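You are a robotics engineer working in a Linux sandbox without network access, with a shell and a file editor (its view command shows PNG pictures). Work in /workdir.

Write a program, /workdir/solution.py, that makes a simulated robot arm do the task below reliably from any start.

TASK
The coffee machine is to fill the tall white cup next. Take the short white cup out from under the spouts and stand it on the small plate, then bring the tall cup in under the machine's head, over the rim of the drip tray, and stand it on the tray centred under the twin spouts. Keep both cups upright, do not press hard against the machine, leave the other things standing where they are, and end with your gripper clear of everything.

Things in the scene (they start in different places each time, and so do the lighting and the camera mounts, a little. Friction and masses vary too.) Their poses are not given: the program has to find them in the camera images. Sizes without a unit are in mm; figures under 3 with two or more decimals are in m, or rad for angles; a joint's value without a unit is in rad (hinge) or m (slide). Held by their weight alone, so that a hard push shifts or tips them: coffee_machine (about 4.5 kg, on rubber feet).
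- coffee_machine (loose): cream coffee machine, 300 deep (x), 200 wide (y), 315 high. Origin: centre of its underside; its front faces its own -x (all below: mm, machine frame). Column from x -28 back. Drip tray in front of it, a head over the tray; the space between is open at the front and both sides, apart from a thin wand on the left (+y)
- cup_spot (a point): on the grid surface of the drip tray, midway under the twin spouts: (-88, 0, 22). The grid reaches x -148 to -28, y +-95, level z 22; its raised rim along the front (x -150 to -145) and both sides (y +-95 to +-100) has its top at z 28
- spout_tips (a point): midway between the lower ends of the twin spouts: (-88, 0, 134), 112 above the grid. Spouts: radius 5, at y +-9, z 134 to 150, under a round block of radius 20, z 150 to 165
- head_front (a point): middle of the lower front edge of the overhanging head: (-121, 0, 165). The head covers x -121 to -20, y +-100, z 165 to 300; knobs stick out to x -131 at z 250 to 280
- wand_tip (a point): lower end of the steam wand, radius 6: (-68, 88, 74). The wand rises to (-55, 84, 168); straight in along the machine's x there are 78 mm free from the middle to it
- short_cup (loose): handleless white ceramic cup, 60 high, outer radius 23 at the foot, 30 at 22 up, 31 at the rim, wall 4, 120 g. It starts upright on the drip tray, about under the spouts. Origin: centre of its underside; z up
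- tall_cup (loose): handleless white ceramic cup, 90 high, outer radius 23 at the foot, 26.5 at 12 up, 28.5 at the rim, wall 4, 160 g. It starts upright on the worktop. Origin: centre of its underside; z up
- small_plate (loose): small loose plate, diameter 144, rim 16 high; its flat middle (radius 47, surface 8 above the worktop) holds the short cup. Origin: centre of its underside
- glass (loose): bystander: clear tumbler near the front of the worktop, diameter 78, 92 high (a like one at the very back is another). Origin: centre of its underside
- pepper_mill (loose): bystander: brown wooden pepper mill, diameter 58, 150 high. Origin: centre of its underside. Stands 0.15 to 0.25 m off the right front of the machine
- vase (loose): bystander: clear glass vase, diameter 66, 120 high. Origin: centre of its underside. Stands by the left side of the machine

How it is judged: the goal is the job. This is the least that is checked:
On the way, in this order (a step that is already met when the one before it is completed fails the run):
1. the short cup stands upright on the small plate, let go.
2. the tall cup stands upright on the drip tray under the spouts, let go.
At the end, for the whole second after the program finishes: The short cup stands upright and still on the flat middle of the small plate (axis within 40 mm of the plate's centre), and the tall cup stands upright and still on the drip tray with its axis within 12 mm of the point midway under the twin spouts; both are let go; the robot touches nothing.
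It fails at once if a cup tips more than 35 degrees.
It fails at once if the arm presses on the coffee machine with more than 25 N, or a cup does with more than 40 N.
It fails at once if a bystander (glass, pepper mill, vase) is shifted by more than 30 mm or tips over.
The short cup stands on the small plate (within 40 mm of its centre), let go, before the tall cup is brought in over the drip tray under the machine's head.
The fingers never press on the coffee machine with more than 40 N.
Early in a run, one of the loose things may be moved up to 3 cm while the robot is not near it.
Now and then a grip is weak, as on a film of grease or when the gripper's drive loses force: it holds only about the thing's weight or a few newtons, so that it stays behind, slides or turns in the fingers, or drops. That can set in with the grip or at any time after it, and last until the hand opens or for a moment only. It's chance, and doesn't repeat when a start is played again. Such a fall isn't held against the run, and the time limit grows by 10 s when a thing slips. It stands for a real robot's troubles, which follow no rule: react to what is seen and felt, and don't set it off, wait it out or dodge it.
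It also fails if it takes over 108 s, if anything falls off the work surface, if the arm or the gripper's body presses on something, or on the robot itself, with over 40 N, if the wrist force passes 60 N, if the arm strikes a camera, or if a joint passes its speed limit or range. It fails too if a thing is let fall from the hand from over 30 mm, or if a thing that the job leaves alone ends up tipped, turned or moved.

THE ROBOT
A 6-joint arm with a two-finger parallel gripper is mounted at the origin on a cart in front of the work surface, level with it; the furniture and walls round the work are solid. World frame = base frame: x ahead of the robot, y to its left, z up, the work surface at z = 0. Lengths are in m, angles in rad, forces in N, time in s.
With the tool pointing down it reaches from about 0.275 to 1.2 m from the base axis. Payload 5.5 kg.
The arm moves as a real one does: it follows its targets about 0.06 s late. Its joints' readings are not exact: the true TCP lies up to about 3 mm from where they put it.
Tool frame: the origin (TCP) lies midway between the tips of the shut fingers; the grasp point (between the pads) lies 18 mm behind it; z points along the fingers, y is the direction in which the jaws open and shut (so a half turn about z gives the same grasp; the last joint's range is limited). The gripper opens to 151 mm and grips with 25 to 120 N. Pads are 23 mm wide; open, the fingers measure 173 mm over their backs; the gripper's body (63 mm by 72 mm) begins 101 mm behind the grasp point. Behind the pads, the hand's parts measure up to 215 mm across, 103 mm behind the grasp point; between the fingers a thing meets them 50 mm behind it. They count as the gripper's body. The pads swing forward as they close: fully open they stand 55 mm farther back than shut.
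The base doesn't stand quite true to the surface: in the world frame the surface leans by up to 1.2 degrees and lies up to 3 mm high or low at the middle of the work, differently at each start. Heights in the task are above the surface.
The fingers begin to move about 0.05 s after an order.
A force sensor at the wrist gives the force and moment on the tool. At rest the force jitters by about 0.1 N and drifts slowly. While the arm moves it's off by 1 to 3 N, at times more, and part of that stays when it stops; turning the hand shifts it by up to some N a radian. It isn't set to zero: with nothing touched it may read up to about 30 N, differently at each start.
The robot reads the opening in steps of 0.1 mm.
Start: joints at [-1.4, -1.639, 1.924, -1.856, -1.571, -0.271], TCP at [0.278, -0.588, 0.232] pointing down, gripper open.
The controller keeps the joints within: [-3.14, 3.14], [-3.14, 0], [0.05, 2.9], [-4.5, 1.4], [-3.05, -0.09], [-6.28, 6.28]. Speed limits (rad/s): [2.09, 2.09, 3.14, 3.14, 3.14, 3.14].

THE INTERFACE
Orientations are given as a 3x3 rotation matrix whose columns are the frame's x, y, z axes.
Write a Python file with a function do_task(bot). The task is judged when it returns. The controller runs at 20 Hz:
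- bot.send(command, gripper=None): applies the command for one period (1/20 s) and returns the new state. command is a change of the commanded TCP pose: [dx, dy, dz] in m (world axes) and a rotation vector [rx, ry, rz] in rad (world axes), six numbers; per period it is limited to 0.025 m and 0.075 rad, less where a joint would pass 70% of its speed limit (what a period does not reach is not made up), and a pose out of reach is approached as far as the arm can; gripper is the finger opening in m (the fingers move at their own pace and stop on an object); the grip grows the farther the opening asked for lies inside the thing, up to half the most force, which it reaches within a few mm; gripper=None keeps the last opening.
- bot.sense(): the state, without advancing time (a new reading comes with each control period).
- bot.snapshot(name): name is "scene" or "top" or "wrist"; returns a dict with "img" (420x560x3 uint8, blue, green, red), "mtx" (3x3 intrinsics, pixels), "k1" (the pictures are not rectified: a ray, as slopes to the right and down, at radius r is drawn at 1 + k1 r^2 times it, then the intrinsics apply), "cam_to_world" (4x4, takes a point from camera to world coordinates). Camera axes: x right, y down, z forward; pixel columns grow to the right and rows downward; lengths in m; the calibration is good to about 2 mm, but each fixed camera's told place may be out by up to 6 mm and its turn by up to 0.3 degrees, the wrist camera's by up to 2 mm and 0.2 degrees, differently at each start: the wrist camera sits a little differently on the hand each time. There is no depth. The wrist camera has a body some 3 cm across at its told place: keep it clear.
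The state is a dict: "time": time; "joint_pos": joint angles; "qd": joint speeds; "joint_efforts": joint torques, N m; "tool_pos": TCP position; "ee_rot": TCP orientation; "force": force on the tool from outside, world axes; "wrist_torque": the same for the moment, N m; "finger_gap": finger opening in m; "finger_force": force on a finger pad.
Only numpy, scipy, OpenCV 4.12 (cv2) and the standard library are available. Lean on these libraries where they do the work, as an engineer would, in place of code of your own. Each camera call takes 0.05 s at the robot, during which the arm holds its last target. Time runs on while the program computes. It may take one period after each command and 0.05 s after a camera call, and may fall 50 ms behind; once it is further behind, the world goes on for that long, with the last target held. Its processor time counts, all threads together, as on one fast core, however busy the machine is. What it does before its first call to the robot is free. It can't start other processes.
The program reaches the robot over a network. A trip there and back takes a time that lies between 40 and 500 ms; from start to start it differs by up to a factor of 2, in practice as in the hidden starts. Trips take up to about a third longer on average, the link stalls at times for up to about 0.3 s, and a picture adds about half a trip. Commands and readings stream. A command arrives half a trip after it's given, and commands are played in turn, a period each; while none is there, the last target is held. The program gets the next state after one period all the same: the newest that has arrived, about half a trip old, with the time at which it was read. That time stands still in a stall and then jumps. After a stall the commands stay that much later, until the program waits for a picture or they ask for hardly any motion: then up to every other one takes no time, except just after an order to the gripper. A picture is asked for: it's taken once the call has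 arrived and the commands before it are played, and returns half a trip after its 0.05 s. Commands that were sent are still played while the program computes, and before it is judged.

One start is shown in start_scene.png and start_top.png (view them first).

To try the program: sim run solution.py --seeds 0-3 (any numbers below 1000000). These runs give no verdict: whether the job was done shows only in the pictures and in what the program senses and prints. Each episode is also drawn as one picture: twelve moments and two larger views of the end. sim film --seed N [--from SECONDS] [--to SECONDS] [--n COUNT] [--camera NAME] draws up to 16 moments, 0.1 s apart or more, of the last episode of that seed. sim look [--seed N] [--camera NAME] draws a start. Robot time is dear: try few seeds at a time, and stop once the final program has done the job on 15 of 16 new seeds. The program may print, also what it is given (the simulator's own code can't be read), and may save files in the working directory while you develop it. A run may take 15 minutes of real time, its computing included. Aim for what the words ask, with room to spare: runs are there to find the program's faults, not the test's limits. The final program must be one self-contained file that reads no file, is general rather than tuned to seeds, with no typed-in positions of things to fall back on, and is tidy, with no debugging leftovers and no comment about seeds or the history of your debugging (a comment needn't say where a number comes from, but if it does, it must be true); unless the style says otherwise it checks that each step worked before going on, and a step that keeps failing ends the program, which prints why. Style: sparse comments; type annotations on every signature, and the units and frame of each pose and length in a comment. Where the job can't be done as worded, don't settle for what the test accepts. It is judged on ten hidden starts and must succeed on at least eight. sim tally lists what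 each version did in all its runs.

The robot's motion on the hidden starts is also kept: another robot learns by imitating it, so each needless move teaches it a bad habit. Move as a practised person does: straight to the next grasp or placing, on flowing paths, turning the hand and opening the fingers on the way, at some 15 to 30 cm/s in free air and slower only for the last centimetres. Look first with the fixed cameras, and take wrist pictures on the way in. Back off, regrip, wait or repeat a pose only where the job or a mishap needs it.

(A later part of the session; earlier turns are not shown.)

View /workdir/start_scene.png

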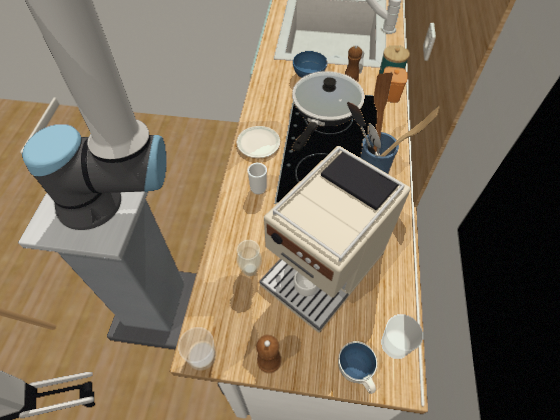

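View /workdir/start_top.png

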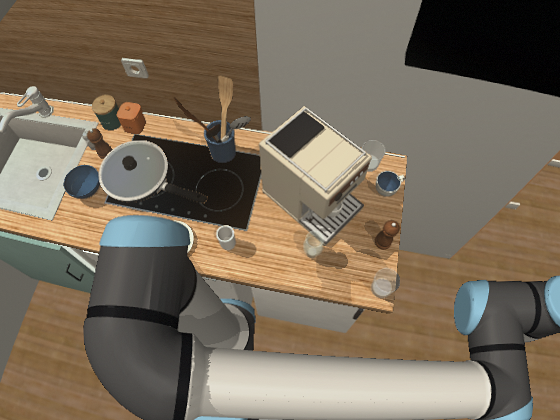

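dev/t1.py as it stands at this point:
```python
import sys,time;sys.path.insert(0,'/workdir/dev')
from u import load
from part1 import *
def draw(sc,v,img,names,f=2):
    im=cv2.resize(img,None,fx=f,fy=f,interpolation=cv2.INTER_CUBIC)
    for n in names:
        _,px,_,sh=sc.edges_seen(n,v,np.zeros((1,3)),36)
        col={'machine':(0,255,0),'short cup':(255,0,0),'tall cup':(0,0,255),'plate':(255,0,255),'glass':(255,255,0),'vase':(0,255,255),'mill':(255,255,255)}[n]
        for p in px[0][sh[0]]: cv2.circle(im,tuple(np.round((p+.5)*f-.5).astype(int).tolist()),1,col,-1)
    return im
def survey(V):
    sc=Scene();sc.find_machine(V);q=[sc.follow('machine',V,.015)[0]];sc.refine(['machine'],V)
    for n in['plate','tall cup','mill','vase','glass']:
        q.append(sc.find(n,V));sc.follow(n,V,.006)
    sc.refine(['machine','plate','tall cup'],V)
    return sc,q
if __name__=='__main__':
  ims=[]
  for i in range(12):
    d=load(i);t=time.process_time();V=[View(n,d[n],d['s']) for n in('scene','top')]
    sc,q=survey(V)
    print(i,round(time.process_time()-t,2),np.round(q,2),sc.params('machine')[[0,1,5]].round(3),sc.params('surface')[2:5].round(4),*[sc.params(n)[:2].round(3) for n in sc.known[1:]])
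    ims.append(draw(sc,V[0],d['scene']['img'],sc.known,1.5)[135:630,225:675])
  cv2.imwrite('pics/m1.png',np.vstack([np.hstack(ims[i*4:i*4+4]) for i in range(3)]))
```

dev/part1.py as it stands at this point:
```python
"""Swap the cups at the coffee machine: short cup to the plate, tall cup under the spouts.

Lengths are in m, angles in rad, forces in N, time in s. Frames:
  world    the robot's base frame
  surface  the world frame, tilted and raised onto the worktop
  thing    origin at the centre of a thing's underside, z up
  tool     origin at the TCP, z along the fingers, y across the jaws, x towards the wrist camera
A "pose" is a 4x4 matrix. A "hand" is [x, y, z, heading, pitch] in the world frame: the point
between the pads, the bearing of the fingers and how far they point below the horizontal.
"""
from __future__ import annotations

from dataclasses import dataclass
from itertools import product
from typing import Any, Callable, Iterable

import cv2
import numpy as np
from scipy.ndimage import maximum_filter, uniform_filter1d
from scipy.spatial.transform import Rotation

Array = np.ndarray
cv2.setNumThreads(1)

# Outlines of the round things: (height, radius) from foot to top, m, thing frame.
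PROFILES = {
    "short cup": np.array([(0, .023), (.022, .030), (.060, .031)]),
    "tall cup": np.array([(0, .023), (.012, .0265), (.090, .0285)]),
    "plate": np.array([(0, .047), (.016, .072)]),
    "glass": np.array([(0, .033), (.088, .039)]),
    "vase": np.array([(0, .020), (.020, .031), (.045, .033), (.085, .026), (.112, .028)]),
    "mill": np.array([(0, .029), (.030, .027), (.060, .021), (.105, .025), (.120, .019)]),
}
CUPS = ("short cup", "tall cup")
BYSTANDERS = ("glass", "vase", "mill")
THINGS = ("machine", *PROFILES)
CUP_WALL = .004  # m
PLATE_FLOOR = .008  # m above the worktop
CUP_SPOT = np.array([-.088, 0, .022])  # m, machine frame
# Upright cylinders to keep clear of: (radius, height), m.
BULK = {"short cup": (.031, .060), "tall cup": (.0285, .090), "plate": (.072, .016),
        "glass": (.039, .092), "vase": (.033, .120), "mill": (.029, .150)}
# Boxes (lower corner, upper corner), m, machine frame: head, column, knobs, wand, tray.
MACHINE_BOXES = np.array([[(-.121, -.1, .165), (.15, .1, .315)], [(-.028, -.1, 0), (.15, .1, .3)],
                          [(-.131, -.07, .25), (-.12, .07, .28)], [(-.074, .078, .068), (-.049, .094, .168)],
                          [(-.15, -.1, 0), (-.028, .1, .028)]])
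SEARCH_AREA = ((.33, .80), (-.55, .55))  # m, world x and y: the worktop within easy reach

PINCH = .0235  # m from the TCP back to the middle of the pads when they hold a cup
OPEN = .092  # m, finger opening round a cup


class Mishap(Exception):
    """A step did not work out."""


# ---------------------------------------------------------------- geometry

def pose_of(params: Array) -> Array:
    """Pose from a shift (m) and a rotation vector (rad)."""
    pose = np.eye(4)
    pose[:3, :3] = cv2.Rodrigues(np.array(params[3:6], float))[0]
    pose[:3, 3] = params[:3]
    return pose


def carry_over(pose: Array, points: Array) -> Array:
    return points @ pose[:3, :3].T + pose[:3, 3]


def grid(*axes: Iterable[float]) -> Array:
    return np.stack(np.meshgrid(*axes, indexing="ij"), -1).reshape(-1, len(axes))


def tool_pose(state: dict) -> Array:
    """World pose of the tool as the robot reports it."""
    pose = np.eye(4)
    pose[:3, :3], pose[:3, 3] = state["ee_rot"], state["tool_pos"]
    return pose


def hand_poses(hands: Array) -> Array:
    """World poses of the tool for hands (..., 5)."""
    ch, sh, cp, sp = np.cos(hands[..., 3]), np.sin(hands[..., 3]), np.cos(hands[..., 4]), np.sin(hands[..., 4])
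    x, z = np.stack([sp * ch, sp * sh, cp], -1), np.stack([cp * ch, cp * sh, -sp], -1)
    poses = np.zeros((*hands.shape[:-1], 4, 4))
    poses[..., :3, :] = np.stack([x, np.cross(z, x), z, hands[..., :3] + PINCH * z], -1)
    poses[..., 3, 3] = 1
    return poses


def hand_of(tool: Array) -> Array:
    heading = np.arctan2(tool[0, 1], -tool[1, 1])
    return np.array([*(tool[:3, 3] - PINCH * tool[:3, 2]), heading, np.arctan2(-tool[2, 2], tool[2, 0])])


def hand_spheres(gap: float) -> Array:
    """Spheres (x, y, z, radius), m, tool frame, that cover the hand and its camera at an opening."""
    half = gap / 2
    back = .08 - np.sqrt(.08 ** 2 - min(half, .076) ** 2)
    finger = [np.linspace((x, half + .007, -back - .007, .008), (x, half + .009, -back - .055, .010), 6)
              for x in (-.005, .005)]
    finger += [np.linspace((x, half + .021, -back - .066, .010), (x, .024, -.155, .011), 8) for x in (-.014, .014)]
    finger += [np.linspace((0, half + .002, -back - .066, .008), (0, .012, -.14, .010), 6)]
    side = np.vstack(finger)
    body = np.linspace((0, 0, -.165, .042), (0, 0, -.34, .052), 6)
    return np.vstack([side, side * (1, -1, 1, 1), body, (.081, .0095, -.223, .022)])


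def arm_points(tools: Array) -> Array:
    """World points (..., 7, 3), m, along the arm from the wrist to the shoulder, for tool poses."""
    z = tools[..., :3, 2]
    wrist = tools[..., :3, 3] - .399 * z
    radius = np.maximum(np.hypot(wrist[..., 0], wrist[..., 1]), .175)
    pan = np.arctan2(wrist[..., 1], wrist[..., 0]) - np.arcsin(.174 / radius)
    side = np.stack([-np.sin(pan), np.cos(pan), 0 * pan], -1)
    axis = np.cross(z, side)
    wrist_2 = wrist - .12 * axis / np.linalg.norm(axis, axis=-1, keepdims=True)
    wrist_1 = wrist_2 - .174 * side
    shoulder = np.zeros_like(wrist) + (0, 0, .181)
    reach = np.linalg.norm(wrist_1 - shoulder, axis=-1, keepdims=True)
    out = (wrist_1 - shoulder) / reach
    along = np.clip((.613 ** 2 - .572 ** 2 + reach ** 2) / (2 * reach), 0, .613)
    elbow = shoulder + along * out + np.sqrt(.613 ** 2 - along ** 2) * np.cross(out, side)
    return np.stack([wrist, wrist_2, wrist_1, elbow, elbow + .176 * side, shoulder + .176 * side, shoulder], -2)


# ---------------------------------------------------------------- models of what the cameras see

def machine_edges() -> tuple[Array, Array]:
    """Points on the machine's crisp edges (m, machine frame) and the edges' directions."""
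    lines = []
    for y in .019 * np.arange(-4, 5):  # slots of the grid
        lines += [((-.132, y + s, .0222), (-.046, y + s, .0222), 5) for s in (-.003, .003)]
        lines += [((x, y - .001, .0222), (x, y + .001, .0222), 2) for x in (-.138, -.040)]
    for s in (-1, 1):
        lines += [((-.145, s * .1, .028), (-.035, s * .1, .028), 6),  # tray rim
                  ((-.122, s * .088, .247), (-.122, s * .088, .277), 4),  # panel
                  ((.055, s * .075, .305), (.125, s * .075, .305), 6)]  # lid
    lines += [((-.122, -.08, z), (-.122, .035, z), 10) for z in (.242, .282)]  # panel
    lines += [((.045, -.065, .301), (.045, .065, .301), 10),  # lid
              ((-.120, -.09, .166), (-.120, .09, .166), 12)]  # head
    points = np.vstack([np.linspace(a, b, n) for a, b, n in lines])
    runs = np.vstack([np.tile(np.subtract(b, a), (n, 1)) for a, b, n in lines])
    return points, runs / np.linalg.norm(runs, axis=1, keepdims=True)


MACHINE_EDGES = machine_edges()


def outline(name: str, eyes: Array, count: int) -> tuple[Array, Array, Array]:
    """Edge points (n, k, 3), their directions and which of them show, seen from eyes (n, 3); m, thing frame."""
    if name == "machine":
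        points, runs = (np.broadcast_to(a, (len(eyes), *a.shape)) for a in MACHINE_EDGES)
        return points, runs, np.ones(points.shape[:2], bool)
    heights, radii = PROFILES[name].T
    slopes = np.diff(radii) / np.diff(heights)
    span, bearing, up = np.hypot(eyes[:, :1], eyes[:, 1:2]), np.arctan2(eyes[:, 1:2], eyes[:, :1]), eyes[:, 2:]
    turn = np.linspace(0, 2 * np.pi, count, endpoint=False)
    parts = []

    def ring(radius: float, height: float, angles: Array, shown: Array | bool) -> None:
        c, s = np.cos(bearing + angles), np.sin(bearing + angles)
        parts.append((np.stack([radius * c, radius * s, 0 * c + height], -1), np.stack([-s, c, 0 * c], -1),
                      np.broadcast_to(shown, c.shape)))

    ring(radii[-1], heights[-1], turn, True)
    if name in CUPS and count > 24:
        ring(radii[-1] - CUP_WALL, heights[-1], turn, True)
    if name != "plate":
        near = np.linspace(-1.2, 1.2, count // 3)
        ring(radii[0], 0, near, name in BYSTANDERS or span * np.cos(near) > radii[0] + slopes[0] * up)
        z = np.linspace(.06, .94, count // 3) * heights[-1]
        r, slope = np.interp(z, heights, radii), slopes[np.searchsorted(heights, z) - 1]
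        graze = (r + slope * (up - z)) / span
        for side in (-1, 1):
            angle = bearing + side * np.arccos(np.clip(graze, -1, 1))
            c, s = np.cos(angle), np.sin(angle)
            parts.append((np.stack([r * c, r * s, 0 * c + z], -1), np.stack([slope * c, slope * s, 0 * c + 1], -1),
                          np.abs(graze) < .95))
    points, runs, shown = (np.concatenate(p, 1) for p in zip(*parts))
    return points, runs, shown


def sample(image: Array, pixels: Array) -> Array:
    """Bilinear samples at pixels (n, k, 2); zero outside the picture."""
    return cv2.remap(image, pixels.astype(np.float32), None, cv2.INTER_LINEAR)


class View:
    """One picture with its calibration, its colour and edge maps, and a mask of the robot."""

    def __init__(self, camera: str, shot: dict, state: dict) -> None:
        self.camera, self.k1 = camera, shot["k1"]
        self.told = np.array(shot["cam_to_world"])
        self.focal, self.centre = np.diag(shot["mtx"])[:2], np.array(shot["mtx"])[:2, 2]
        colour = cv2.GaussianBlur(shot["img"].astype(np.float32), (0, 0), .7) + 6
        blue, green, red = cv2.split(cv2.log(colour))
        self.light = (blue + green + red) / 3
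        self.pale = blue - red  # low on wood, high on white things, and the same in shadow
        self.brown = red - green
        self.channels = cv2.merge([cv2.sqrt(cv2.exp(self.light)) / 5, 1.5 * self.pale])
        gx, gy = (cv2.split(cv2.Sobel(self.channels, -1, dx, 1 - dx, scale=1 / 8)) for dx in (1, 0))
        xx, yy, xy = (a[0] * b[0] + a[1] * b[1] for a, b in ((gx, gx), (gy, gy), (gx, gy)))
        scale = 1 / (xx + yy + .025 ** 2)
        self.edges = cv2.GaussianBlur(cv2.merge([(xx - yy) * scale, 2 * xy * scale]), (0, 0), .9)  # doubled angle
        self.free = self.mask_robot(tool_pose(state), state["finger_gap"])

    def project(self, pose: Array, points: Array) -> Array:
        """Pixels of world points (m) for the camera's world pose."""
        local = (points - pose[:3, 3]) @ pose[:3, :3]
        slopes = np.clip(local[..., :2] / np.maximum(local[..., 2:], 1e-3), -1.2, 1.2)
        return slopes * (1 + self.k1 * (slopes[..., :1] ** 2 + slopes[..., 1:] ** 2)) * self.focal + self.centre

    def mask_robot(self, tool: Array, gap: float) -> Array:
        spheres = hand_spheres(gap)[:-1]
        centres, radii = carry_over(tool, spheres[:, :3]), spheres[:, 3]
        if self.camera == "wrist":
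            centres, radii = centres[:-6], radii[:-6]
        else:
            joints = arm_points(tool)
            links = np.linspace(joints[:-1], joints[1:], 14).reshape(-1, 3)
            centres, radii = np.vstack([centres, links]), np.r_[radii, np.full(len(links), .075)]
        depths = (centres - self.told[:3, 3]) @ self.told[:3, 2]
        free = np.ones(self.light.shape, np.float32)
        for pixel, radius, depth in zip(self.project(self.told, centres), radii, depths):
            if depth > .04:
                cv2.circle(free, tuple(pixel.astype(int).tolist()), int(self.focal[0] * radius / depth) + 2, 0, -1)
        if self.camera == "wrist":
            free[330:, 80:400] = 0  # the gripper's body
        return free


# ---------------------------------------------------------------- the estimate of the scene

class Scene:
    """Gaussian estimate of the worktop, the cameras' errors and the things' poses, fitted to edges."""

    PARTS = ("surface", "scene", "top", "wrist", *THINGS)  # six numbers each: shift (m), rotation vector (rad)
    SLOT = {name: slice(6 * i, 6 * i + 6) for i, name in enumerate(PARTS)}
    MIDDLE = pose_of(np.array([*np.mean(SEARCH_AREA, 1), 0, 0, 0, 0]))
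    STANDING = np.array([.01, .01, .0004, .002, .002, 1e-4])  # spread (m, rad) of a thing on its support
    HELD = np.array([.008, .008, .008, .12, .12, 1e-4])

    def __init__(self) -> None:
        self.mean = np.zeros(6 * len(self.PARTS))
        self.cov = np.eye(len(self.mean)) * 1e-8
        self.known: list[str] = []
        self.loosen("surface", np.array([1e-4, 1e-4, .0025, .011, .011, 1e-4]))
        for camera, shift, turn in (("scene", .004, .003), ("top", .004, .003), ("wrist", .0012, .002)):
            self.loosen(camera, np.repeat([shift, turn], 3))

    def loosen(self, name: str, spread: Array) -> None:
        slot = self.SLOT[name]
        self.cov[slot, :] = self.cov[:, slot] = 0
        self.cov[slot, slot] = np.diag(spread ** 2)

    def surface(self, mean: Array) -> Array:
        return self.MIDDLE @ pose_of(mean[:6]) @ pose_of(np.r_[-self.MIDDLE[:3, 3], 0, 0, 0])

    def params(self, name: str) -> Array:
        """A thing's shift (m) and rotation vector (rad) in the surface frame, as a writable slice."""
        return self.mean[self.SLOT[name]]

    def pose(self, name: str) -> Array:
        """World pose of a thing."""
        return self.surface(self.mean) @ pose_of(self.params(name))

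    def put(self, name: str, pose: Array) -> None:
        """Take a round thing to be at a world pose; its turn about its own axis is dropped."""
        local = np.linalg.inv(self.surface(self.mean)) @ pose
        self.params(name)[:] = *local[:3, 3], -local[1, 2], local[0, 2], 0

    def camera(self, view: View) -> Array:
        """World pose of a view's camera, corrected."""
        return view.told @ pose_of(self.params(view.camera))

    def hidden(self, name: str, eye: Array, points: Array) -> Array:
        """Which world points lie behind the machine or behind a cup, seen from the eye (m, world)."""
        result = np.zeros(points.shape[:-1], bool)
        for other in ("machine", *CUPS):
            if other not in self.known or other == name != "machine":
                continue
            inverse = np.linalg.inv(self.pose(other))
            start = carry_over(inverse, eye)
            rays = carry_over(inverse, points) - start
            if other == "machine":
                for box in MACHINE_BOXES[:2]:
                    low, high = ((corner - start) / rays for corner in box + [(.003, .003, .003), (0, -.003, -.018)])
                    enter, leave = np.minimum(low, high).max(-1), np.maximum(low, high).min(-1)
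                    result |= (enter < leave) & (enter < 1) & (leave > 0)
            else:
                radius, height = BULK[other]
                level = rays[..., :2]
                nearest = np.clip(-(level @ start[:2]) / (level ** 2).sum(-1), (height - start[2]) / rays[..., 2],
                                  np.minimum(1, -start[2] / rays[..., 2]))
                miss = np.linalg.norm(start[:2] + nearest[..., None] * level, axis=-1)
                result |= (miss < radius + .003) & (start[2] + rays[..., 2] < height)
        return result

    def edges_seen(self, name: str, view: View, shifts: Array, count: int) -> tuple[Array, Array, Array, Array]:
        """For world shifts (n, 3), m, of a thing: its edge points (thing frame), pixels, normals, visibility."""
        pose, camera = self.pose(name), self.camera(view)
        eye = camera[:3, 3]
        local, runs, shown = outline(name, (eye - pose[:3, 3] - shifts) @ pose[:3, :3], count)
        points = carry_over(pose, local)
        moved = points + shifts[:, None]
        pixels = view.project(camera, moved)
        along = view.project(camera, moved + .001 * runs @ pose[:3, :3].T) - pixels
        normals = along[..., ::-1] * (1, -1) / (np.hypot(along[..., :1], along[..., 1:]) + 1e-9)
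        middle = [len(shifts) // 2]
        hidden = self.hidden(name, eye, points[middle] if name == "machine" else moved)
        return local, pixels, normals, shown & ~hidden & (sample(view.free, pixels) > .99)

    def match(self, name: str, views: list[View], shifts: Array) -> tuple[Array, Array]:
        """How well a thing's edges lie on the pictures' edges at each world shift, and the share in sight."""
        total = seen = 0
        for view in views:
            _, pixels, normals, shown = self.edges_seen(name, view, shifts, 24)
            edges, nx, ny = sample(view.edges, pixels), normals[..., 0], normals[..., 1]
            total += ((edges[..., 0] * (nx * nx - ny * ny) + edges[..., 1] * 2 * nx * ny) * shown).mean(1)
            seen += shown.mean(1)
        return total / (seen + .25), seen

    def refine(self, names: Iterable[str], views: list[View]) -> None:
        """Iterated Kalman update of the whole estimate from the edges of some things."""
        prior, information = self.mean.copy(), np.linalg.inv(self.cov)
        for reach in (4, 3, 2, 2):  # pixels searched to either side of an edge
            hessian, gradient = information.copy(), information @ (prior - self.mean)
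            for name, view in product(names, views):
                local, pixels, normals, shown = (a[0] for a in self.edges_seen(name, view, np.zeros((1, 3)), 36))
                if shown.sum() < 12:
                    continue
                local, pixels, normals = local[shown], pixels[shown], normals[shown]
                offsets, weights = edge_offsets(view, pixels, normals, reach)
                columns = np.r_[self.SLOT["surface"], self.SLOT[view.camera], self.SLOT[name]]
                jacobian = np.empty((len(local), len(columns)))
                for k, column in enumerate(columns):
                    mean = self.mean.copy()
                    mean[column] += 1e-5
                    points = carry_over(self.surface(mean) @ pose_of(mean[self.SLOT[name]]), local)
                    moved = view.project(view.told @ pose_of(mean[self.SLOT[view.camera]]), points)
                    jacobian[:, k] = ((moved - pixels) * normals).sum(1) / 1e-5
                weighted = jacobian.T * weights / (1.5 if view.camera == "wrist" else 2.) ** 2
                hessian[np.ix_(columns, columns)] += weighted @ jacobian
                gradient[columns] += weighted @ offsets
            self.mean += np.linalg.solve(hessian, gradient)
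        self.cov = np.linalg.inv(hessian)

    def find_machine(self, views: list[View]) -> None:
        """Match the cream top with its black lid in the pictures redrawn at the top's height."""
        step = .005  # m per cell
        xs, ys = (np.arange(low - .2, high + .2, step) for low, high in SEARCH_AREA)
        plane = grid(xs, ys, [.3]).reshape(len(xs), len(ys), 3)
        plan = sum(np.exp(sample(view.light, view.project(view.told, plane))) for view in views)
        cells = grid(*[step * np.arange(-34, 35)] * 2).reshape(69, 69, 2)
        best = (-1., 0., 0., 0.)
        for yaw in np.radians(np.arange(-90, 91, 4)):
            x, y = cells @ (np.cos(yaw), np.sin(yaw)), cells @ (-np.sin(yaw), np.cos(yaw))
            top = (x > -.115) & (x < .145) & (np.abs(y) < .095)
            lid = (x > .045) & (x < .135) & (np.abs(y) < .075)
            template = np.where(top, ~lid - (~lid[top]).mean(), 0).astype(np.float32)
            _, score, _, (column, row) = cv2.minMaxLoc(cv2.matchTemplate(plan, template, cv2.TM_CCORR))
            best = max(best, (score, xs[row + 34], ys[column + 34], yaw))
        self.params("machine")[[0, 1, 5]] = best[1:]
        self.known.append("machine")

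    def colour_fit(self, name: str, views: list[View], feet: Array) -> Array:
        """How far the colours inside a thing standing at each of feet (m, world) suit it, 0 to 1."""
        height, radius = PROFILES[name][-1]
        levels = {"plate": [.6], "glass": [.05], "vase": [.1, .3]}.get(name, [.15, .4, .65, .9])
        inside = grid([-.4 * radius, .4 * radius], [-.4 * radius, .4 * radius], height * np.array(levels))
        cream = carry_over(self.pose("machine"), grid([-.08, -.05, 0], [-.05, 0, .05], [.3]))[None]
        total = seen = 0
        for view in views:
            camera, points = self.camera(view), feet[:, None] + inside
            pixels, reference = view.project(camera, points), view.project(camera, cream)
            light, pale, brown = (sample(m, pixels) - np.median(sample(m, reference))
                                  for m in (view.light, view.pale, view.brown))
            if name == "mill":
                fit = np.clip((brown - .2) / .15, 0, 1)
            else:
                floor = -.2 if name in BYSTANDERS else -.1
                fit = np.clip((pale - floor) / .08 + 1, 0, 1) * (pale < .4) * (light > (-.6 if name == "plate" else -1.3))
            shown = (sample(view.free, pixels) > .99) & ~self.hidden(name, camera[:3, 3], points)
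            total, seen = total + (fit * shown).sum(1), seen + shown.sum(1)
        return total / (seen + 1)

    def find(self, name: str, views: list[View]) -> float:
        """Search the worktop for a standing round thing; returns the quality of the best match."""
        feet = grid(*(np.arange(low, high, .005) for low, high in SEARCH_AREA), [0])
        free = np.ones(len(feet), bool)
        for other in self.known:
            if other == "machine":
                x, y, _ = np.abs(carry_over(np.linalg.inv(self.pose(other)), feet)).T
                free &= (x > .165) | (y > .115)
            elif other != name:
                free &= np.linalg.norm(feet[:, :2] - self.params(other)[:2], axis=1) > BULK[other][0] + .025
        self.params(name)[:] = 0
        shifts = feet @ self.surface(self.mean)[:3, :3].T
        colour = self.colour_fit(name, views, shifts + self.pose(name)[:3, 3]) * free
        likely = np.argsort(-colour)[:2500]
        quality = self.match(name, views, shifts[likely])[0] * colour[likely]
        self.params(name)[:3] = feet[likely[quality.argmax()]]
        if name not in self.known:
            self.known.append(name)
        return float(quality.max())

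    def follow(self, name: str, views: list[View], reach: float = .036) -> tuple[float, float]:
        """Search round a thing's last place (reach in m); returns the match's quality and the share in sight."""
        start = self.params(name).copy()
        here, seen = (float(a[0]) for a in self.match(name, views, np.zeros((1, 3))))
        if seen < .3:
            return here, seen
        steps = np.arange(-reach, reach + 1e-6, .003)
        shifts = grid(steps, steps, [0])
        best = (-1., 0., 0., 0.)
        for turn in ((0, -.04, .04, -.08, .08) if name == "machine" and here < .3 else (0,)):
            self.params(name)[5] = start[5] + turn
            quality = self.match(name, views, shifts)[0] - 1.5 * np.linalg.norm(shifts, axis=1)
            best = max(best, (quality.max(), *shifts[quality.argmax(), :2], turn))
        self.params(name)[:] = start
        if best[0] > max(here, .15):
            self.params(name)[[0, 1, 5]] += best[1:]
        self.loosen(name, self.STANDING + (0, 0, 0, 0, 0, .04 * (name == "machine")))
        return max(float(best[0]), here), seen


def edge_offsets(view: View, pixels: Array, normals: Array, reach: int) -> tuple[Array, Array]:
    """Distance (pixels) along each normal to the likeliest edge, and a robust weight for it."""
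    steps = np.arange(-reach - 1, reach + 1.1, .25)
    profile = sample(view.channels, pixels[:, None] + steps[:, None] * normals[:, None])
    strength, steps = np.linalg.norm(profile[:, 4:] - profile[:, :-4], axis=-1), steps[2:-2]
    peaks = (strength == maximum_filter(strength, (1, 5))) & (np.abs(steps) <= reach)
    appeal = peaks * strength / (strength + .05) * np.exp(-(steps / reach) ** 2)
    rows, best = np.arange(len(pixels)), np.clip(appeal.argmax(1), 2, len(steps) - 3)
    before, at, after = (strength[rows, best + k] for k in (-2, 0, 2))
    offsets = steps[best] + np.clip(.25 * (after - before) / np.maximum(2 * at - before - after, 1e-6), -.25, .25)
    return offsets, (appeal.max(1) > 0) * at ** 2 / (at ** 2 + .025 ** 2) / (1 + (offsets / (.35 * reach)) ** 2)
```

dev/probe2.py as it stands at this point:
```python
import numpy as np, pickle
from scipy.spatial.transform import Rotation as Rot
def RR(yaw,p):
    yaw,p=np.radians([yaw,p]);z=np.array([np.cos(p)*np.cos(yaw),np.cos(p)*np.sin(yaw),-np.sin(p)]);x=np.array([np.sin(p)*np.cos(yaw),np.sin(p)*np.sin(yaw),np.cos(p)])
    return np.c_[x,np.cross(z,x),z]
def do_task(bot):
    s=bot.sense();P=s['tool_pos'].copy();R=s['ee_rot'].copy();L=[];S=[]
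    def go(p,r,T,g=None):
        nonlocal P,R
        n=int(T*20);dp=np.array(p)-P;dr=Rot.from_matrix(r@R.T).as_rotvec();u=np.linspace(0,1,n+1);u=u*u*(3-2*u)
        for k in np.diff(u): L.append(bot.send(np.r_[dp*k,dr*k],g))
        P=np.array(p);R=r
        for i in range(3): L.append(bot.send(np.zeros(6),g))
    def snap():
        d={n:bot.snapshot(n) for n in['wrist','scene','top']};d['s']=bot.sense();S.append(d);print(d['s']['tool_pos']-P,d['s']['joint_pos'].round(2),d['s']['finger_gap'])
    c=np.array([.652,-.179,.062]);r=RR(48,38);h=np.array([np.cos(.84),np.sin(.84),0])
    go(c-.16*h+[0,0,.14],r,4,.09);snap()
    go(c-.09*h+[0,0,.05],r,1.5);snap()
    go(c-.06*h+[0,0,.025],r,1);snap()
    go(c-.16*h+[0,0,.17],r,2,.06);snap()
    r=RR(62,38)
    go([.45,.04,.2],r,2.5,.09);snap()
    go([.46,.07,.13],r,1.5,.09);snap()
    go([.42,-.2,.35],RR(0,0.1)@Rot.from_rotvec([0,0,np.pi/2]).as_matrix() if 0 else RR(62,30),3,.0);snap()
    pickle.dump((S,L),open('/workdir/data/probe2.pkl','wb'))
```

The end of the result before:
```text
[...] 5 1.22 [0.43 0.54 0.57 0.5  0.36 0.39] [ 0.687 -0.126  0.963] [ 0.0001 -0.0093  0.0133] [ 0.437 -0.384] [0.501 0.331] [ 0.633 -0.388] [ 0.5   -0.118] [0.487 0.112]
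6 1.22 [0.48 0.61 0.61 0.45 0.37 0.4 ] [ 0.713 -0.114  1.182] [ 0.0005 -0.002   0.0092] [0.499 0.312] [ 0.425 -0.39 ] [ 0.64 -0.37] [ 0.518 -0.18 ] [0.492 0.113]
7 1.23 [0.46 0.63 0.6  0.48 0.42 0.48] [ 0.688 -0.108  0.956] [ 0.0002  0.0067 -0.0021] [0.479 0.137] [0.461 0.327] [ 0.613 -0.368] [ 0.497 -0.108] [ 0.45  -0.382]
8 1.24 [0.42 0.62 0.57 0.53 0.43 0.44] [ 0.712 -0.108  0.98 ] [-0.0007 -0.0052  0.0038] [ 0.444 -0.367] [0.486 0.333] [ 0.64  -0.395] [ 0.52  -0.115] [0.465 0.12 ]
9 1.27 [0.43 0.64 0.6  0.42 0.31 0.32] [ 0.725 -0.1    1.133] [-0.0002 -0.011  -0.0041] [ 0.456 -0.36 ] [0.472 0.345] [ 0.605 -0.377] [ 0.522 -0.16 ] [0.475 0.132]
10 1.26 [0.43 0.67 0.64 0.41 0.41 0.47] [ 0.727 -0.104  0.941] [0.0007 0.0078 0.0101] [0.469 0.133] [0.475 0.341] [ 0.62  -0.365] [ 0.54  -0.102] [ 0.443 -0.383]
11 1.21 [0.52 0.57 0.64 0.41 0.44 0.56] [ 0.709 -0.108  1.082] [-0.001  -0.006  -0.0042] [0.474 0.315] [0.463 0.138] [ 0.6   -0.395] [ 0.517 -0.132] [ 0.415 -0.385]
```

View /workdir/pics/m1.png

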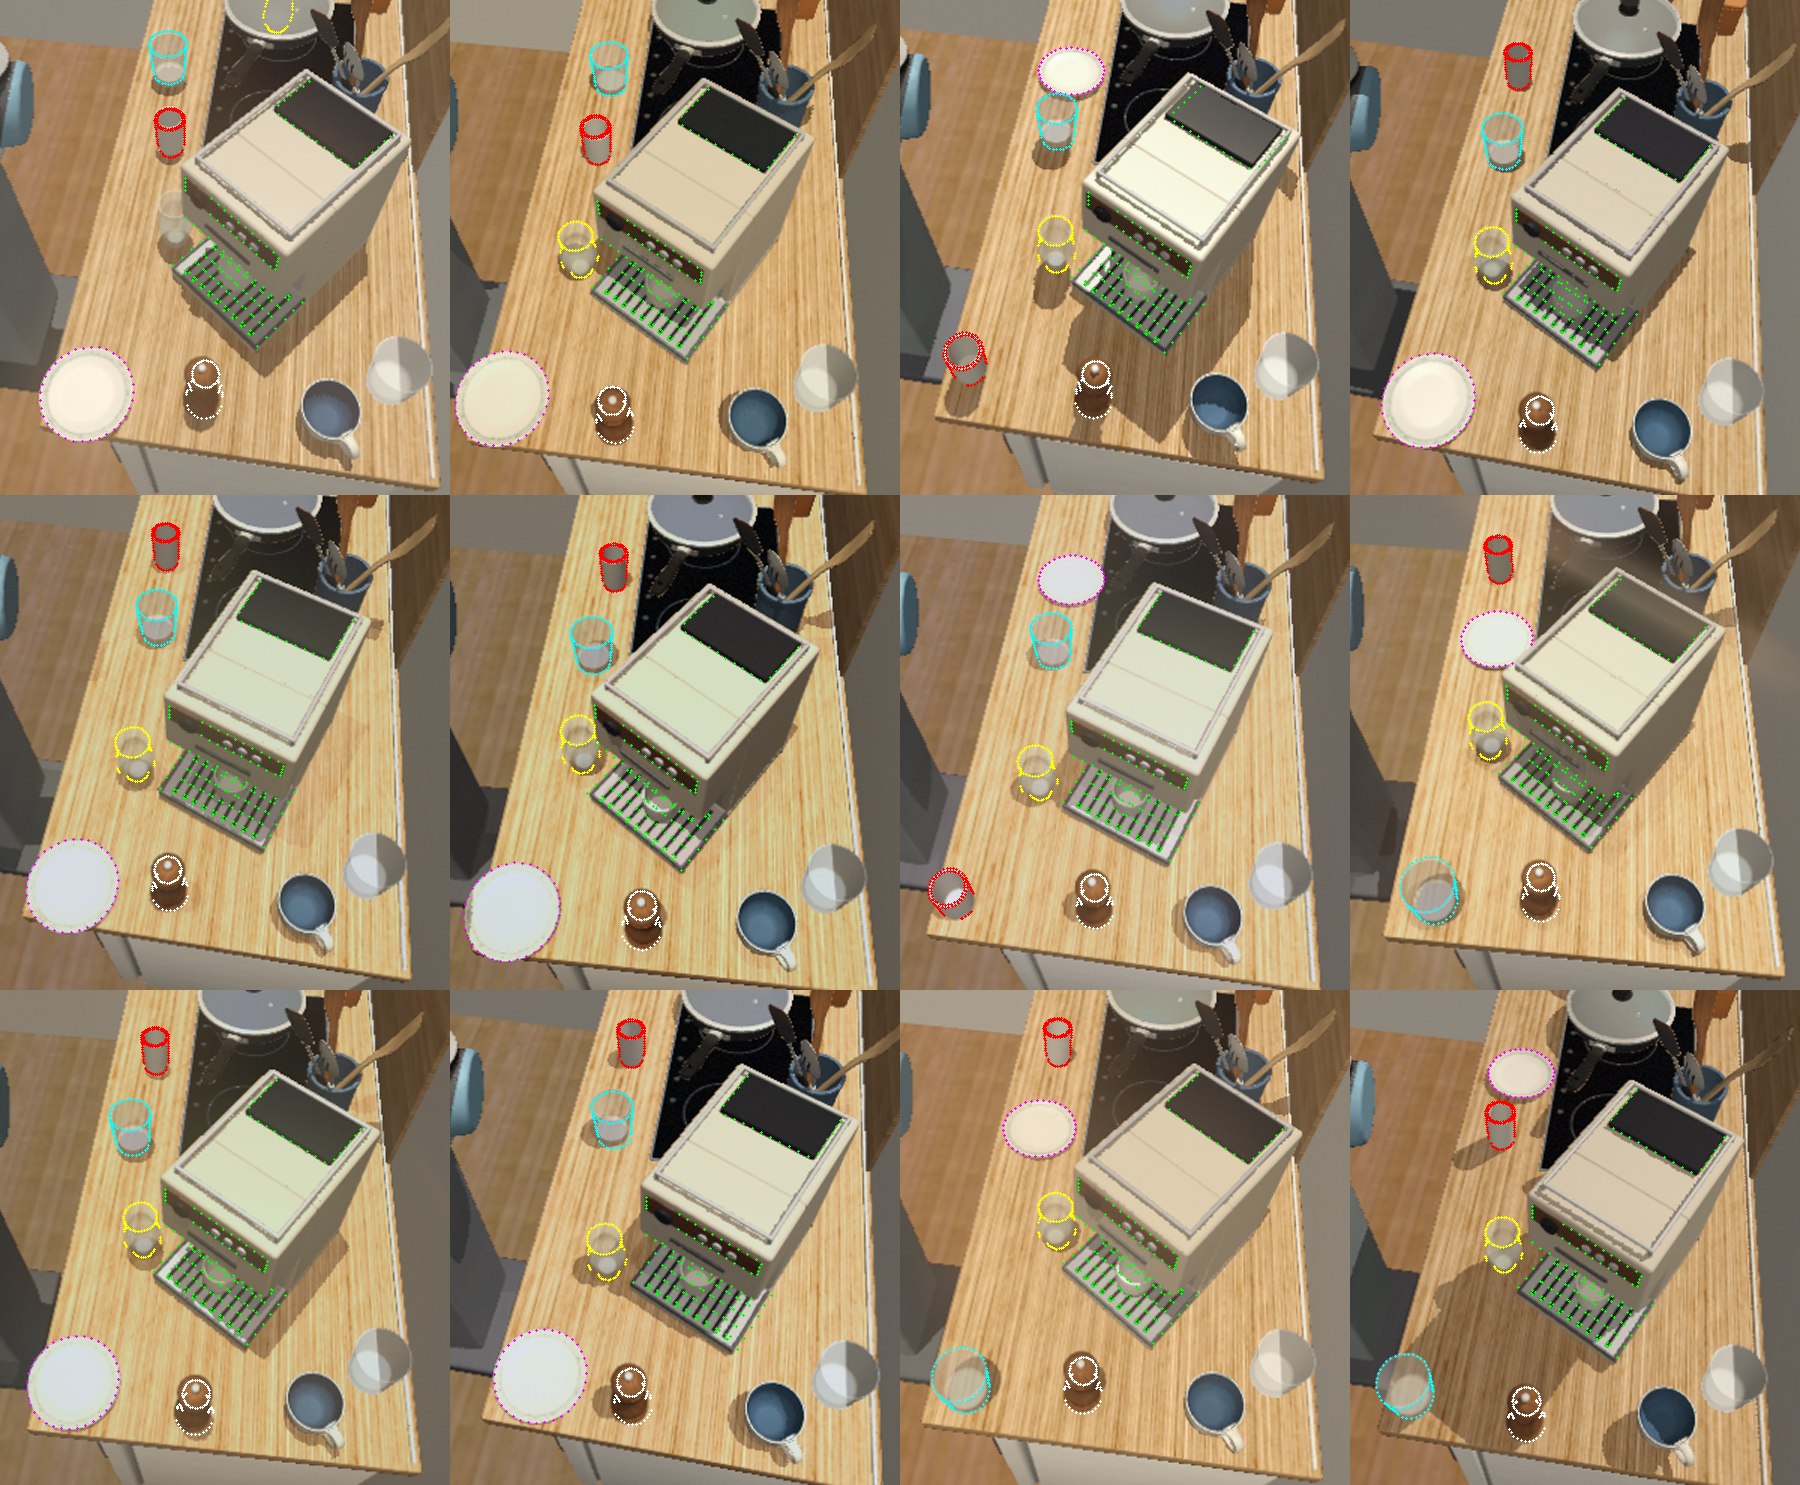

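```bash
cd /workdir; python3 - <<'E'
s=open('dev/part1.py').read()
a=s.index('def machine_edges');b=s.index('MACHINE_EDGES = machine_edges()')
s=s[:a]+'''def machine_edges() -> tuple[Array, Array]:
    """Points on the edges of the machine's dark patches (m, machine frame) and the edges' directions.

    Seen from outside, each edge runs with the dark side on its right.
    """
    lines = [((.045, .065, .301), (.045, -.065, .301), 14),  # lid
             ((.125, -.075, .305), (.055, -.075, .305), 8), ((.055, .075, .305), (.125, .075, .305), 8),
             ((-.122, .035, .282), (-.122, -.08, .282), 12), ((-.122, -.08, .242), (-.122, .035, .242), 12),  # panel
             ((-.122, .088, .247), (-.122, .088, .277), 5), ((-.122, -.088, .277), (-.122, -.088, .247), 5)]
    lines[0] = (lines[0][1], lines[0][0], 14)
    for y in .019 * np.arange(-4, 5):  # slots of the grid
        lines += [((-.132, y + .003, .0222), (-.046, y + .003, .0222), 4),
                  ((-.046, y - .003, .0222), (-.132, y - .003, .0222), 4),
                  ((-.138, y - .0005, .0222), (-.138, y + .0005, .0222), 2),
                  ((-.040, y + .0005, .0222), (-.040, y - .0005, .0222), 2)]
    points = np.vstack([np.linspace(a, b, n) for a, b, n in lines])
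    runs = np.vstack([np.tile(np.subtract(b, a), (n, 1)) for a, b, n in lines])
    return points, runs / np.linalg.norm(runs, axis=1, keepdims=True)


'''+s[b:]
s=s.replace("((.045, .065, .301), (.045, -.065, .301), 14),  # lid","((.045, -.065, .301), (.045, .065, .301), 14),  # lid").replace("    lines[0] = (lines[0][1], lines[0][0], 14)\n","")
s=s.replace("edge_offsets(view, pixels, normals, reach)\n","edge_offsets(view, pixels, normals, reach, name == \"machine\")\n")
s=s.replace("normals: Array, reach: int) -> tuple","normals: Array, reach: int, brightening: bool) -> tuple")
s=s.replace("""    strength, steps = np.linalg.norm(profile[:, 4:] - profile[:, :-4], axis=-1), steps[2:-2]
""","""    change, steps = profile[:, 4:] - profile[:, :-4], steps[2:-2]
    strength = np.maximum(change[..., 0], 0) if brightening else np.linalg.norm(change, axis=-1)
""")
s=s.replace("for reach in (4, 3, 2, 2):","for reach in (5, 4, 3, 2, 2):")
s=s.replace("""                x, y, _ = np.abs(carry_over(np.linalg.inv(self.pose(other)), feet)).T
                free &= (x > .165) | (y > .115)
""","""                x, y, _ = carry_over(np.linalg.inv(self.pose(other)), feet).T
                free &= (np.abs(x) > .165) | (np.abs(y) > .115)
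                if name == "vase":
                    free &= (np.abs(x) < .25) & (y > 0) & (y < .28)
                elif name == "mill":
                    free &= (x < 0) & (np.hypot(x + .15, y) < .38)
""")
open('dev/part1.py','w').write(s)
E
OMP_NUM_THREADS=1 python3 dev/t1.py
cat > dev/t2.py <<'E'
from t1 import *
import pickle
S,L=pickle.load(open('data/probe2.pkl','rb'));d=load(1)
sc,q=survey([View(n,d[n],d['s']) for n in('scene','top')])
sc.put('short cup',sc.pose('machine')@pose_of(np.r_[CUP_SPOT,0,0,0]));sc.params('short cup')[2:]=.022,0,0,0;sc.known.append('short cup')
ims=[]
for i in (1,0,2,3,4,5):
    t=time.process_time();v=View('wrist',S[i]['wrist'],S[i]['s'])
    N=['machine','short cup'] if i<4 else ['tall cup']
    q=[sc.follow(n,[v]) for n in N];sc.refine(N,[v])
    print(i,round(time.process_time()-t,2),np.round(q,2).ravel(),[sc.pose(n)[:3,3] for n in N],sc.params('machine')[5],sc.params('surface')[2:5],sc.params('wrist'))
    im=S[i]['wrist']['img'].copy();im[v.free==0,0]=120
    ims.append(draw(sc,v,im,sc.known,1.6))
cv2.imwrite('pics/m2.png',np.vstack([np.hstack(ims[i*2:i*2+2]) for i in range(3)]))
E
OMP_NUM_THREADS=1 python3 dev/t2.py
```

View /workdir/pics/m2.png

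```text
0 1.34 [0.49 0.67 0.66 0.31 0.37 0.4 ] [ 0.713 -0.104  0.899] [0.0013 0.0092 0.0037] [ 0.443 -0.385] [0.495 0.123] [ 0.625 -0.365] [ 0.54  -0.085] [0.463 0.325]
1 1.26 [0.44 0.66 0.68 0.47 0.41 0.42] [ 0.695 -0.103  1.036] [-0.0004  0.0018  0.0123] [ 0.425 -0.372] [0.495 0.12 ] [ 0.605 -0.39 ] [ 0.505 -0.13 ] [0.49 0.32]
2 1.19 [0.51 0.59 0.66 0.45 0.4  0.42] [ 0.721 -0.11   1.043] [-0.0009  0.0124 -0.0038] [0.476 0.315] [ 0.424 -0.358] [ 0.628 -0.373] [ 0.525 -0.142] [0.475 0.14 ]
3 1.17 [0.51 0.67 0.59 0.44 0.39 0.47] [ 0.692 -0.107  1.077] [-0.0012  0.0029 -0.0171] [ 0.456 -0.379] [0.46  0.335] [ 0.633 -0.395] [ 0.507 -0.14 ] [0.47  0.123]
4 1.24 [0.42 0.68 0.62 0.53 0.37 0.39] [ 0.703 -0.113  1.186] [ 0.0006 -0.0054  0.009 ] [ 0.446 -0.385] [0.473 0.335] [ 0.6  -0.37] [ 0.507 -0.172] [0.49 0.14]
5 1.22 [0.51 0.65 0.57 0.52 0.36 0.41] [ 0.691 -0.12   0.964] [-0.0005  0.0156  0.0006] [ 0.433 -0.383] [0.503 0.321] [ 0.635 -0.387] [ 0.5   -0.115] [0.487 0.113]
6 1.31 [0.48 0.6  0.61 0.45 0.37 0.4 ] [ 0.713 -0.114  1.182] [ 0.0006 -0.0007  0.009 ] [0.498 0.312] [ 0.425 -0.39 ] [ 0.64 -0.37] [ 0.518 -0.18 ] [0.492 0.113]
7 1.29 [0.47 0.65 0.59 0.49 0.43 0.46] [ 0.69  -0.107  0.961] [-0.0002  0.0137 -0.0058] [0.48  0.136] [0.463 0.324] [ 0.613 -0.37 ] [ 0.5   -0.105] [ 0.452 -0.385]
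8 1.26 [0.47 0.65 0.57 0.52 0.41 0.44] [ 0.712 -0.108  0.978] [-0.0001 -0.0025  0.0038] [ 0.444 -0.367] [0.485 0.333] [ 0.64  -0.395] [ 0.52  -0.115] [0.468 0.12 ]
9 1.25 [0.46 0.67 0.61 0.51 0.42 0.43] [ 0.723 -0.099  1.13 ] [ 0.0005 -0.006   0.0087] [ 0.457 -0.36 ] [0.476 0.339] [ 0.605 -0.377] [ 0.525 -0.16 ] [0.475 0.132]
10 1.29 [0.48 0.66 0.64 0.4  0.41 0.47] [ 0.726 -0.104  0.941] [0.0008 0.0085 0.0103] [0.469 0.133] [0.475 0.341] [ 0.62  -0.365] [ 0.54  -0.102] [ 0.442 -0.382]
11 1.25 [0.53 0.57 0.64 0.41 0.44 0.56] [ 0.709 -0.108  1.082] [-0.001  -0.0065 -0.0037] [0.474 0.315] [0.463 0.138] [ 0.6   -0.395] [ 0.517 -0.132] [ 0.415 -0.385]
1 0.1 [0.47 0.41 0.46 0.96] [array([ 0.6907, -0.103 , -0.003 ]), array([ 0.6529, -0.1758,  0.019 ])] 1.0435735541507496 [-0.0013  0.0028  0.0127] [ 0.     -0.0002 -0.0002  0.      0.0001 -0.0001]
0 0.05 [0.45 0.62 0.5  0.96] [array([ 0.691 , -0.1027, -0.0033]), array([ 0.653 , -0.176 ,  0.0188])] 1.0438861312069392 [-0.0014  0.0025  0.0133] [ 0.     -0.0002 -0.0003  0.0003  0.0002 -0.0001]
2 0.05 [0.5  0.39 0.51 0.96] [array([ 0.6908, -0.103 , -0.0031]), array([ 0.6532, -0.1754,  0.0186])] 1.0427949759001256 [-0.0014  0.0028  0.0132] [ 0.     -0.0002 -0.0003  0.0002  0.0002 -0.0001]
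3 0.05 [0.42 0.57 0.5  0.96] [array([ 0.6908, -0.1028, -0.0033]), array([ 0.6532, -0.1758,  0.0184])] 1.0452774433968335 [-0.0015  0.003   0.0131] [ 0.     -0.0002 -0.0003  0.0004  0.0002 -0.0001]
4 0.03 [0.64 0.96] [array([ 0.4923,  0.1185, -0.0007])] 1.0449781160331142 [-0.0018  0.0021  0.0129] [ 0.     -0.0002 -0.0004  0.0002  0.0006 -0.0004]
5 0.03 [0.68 0.96] [array([ 0.4925,  0.1189, -0.0013])] 1.0446100068247608 [-0.0021  0.0009  0.0128] [-0.     -0.0003 -0.0004  0.      0.0011 -0.0007]
```

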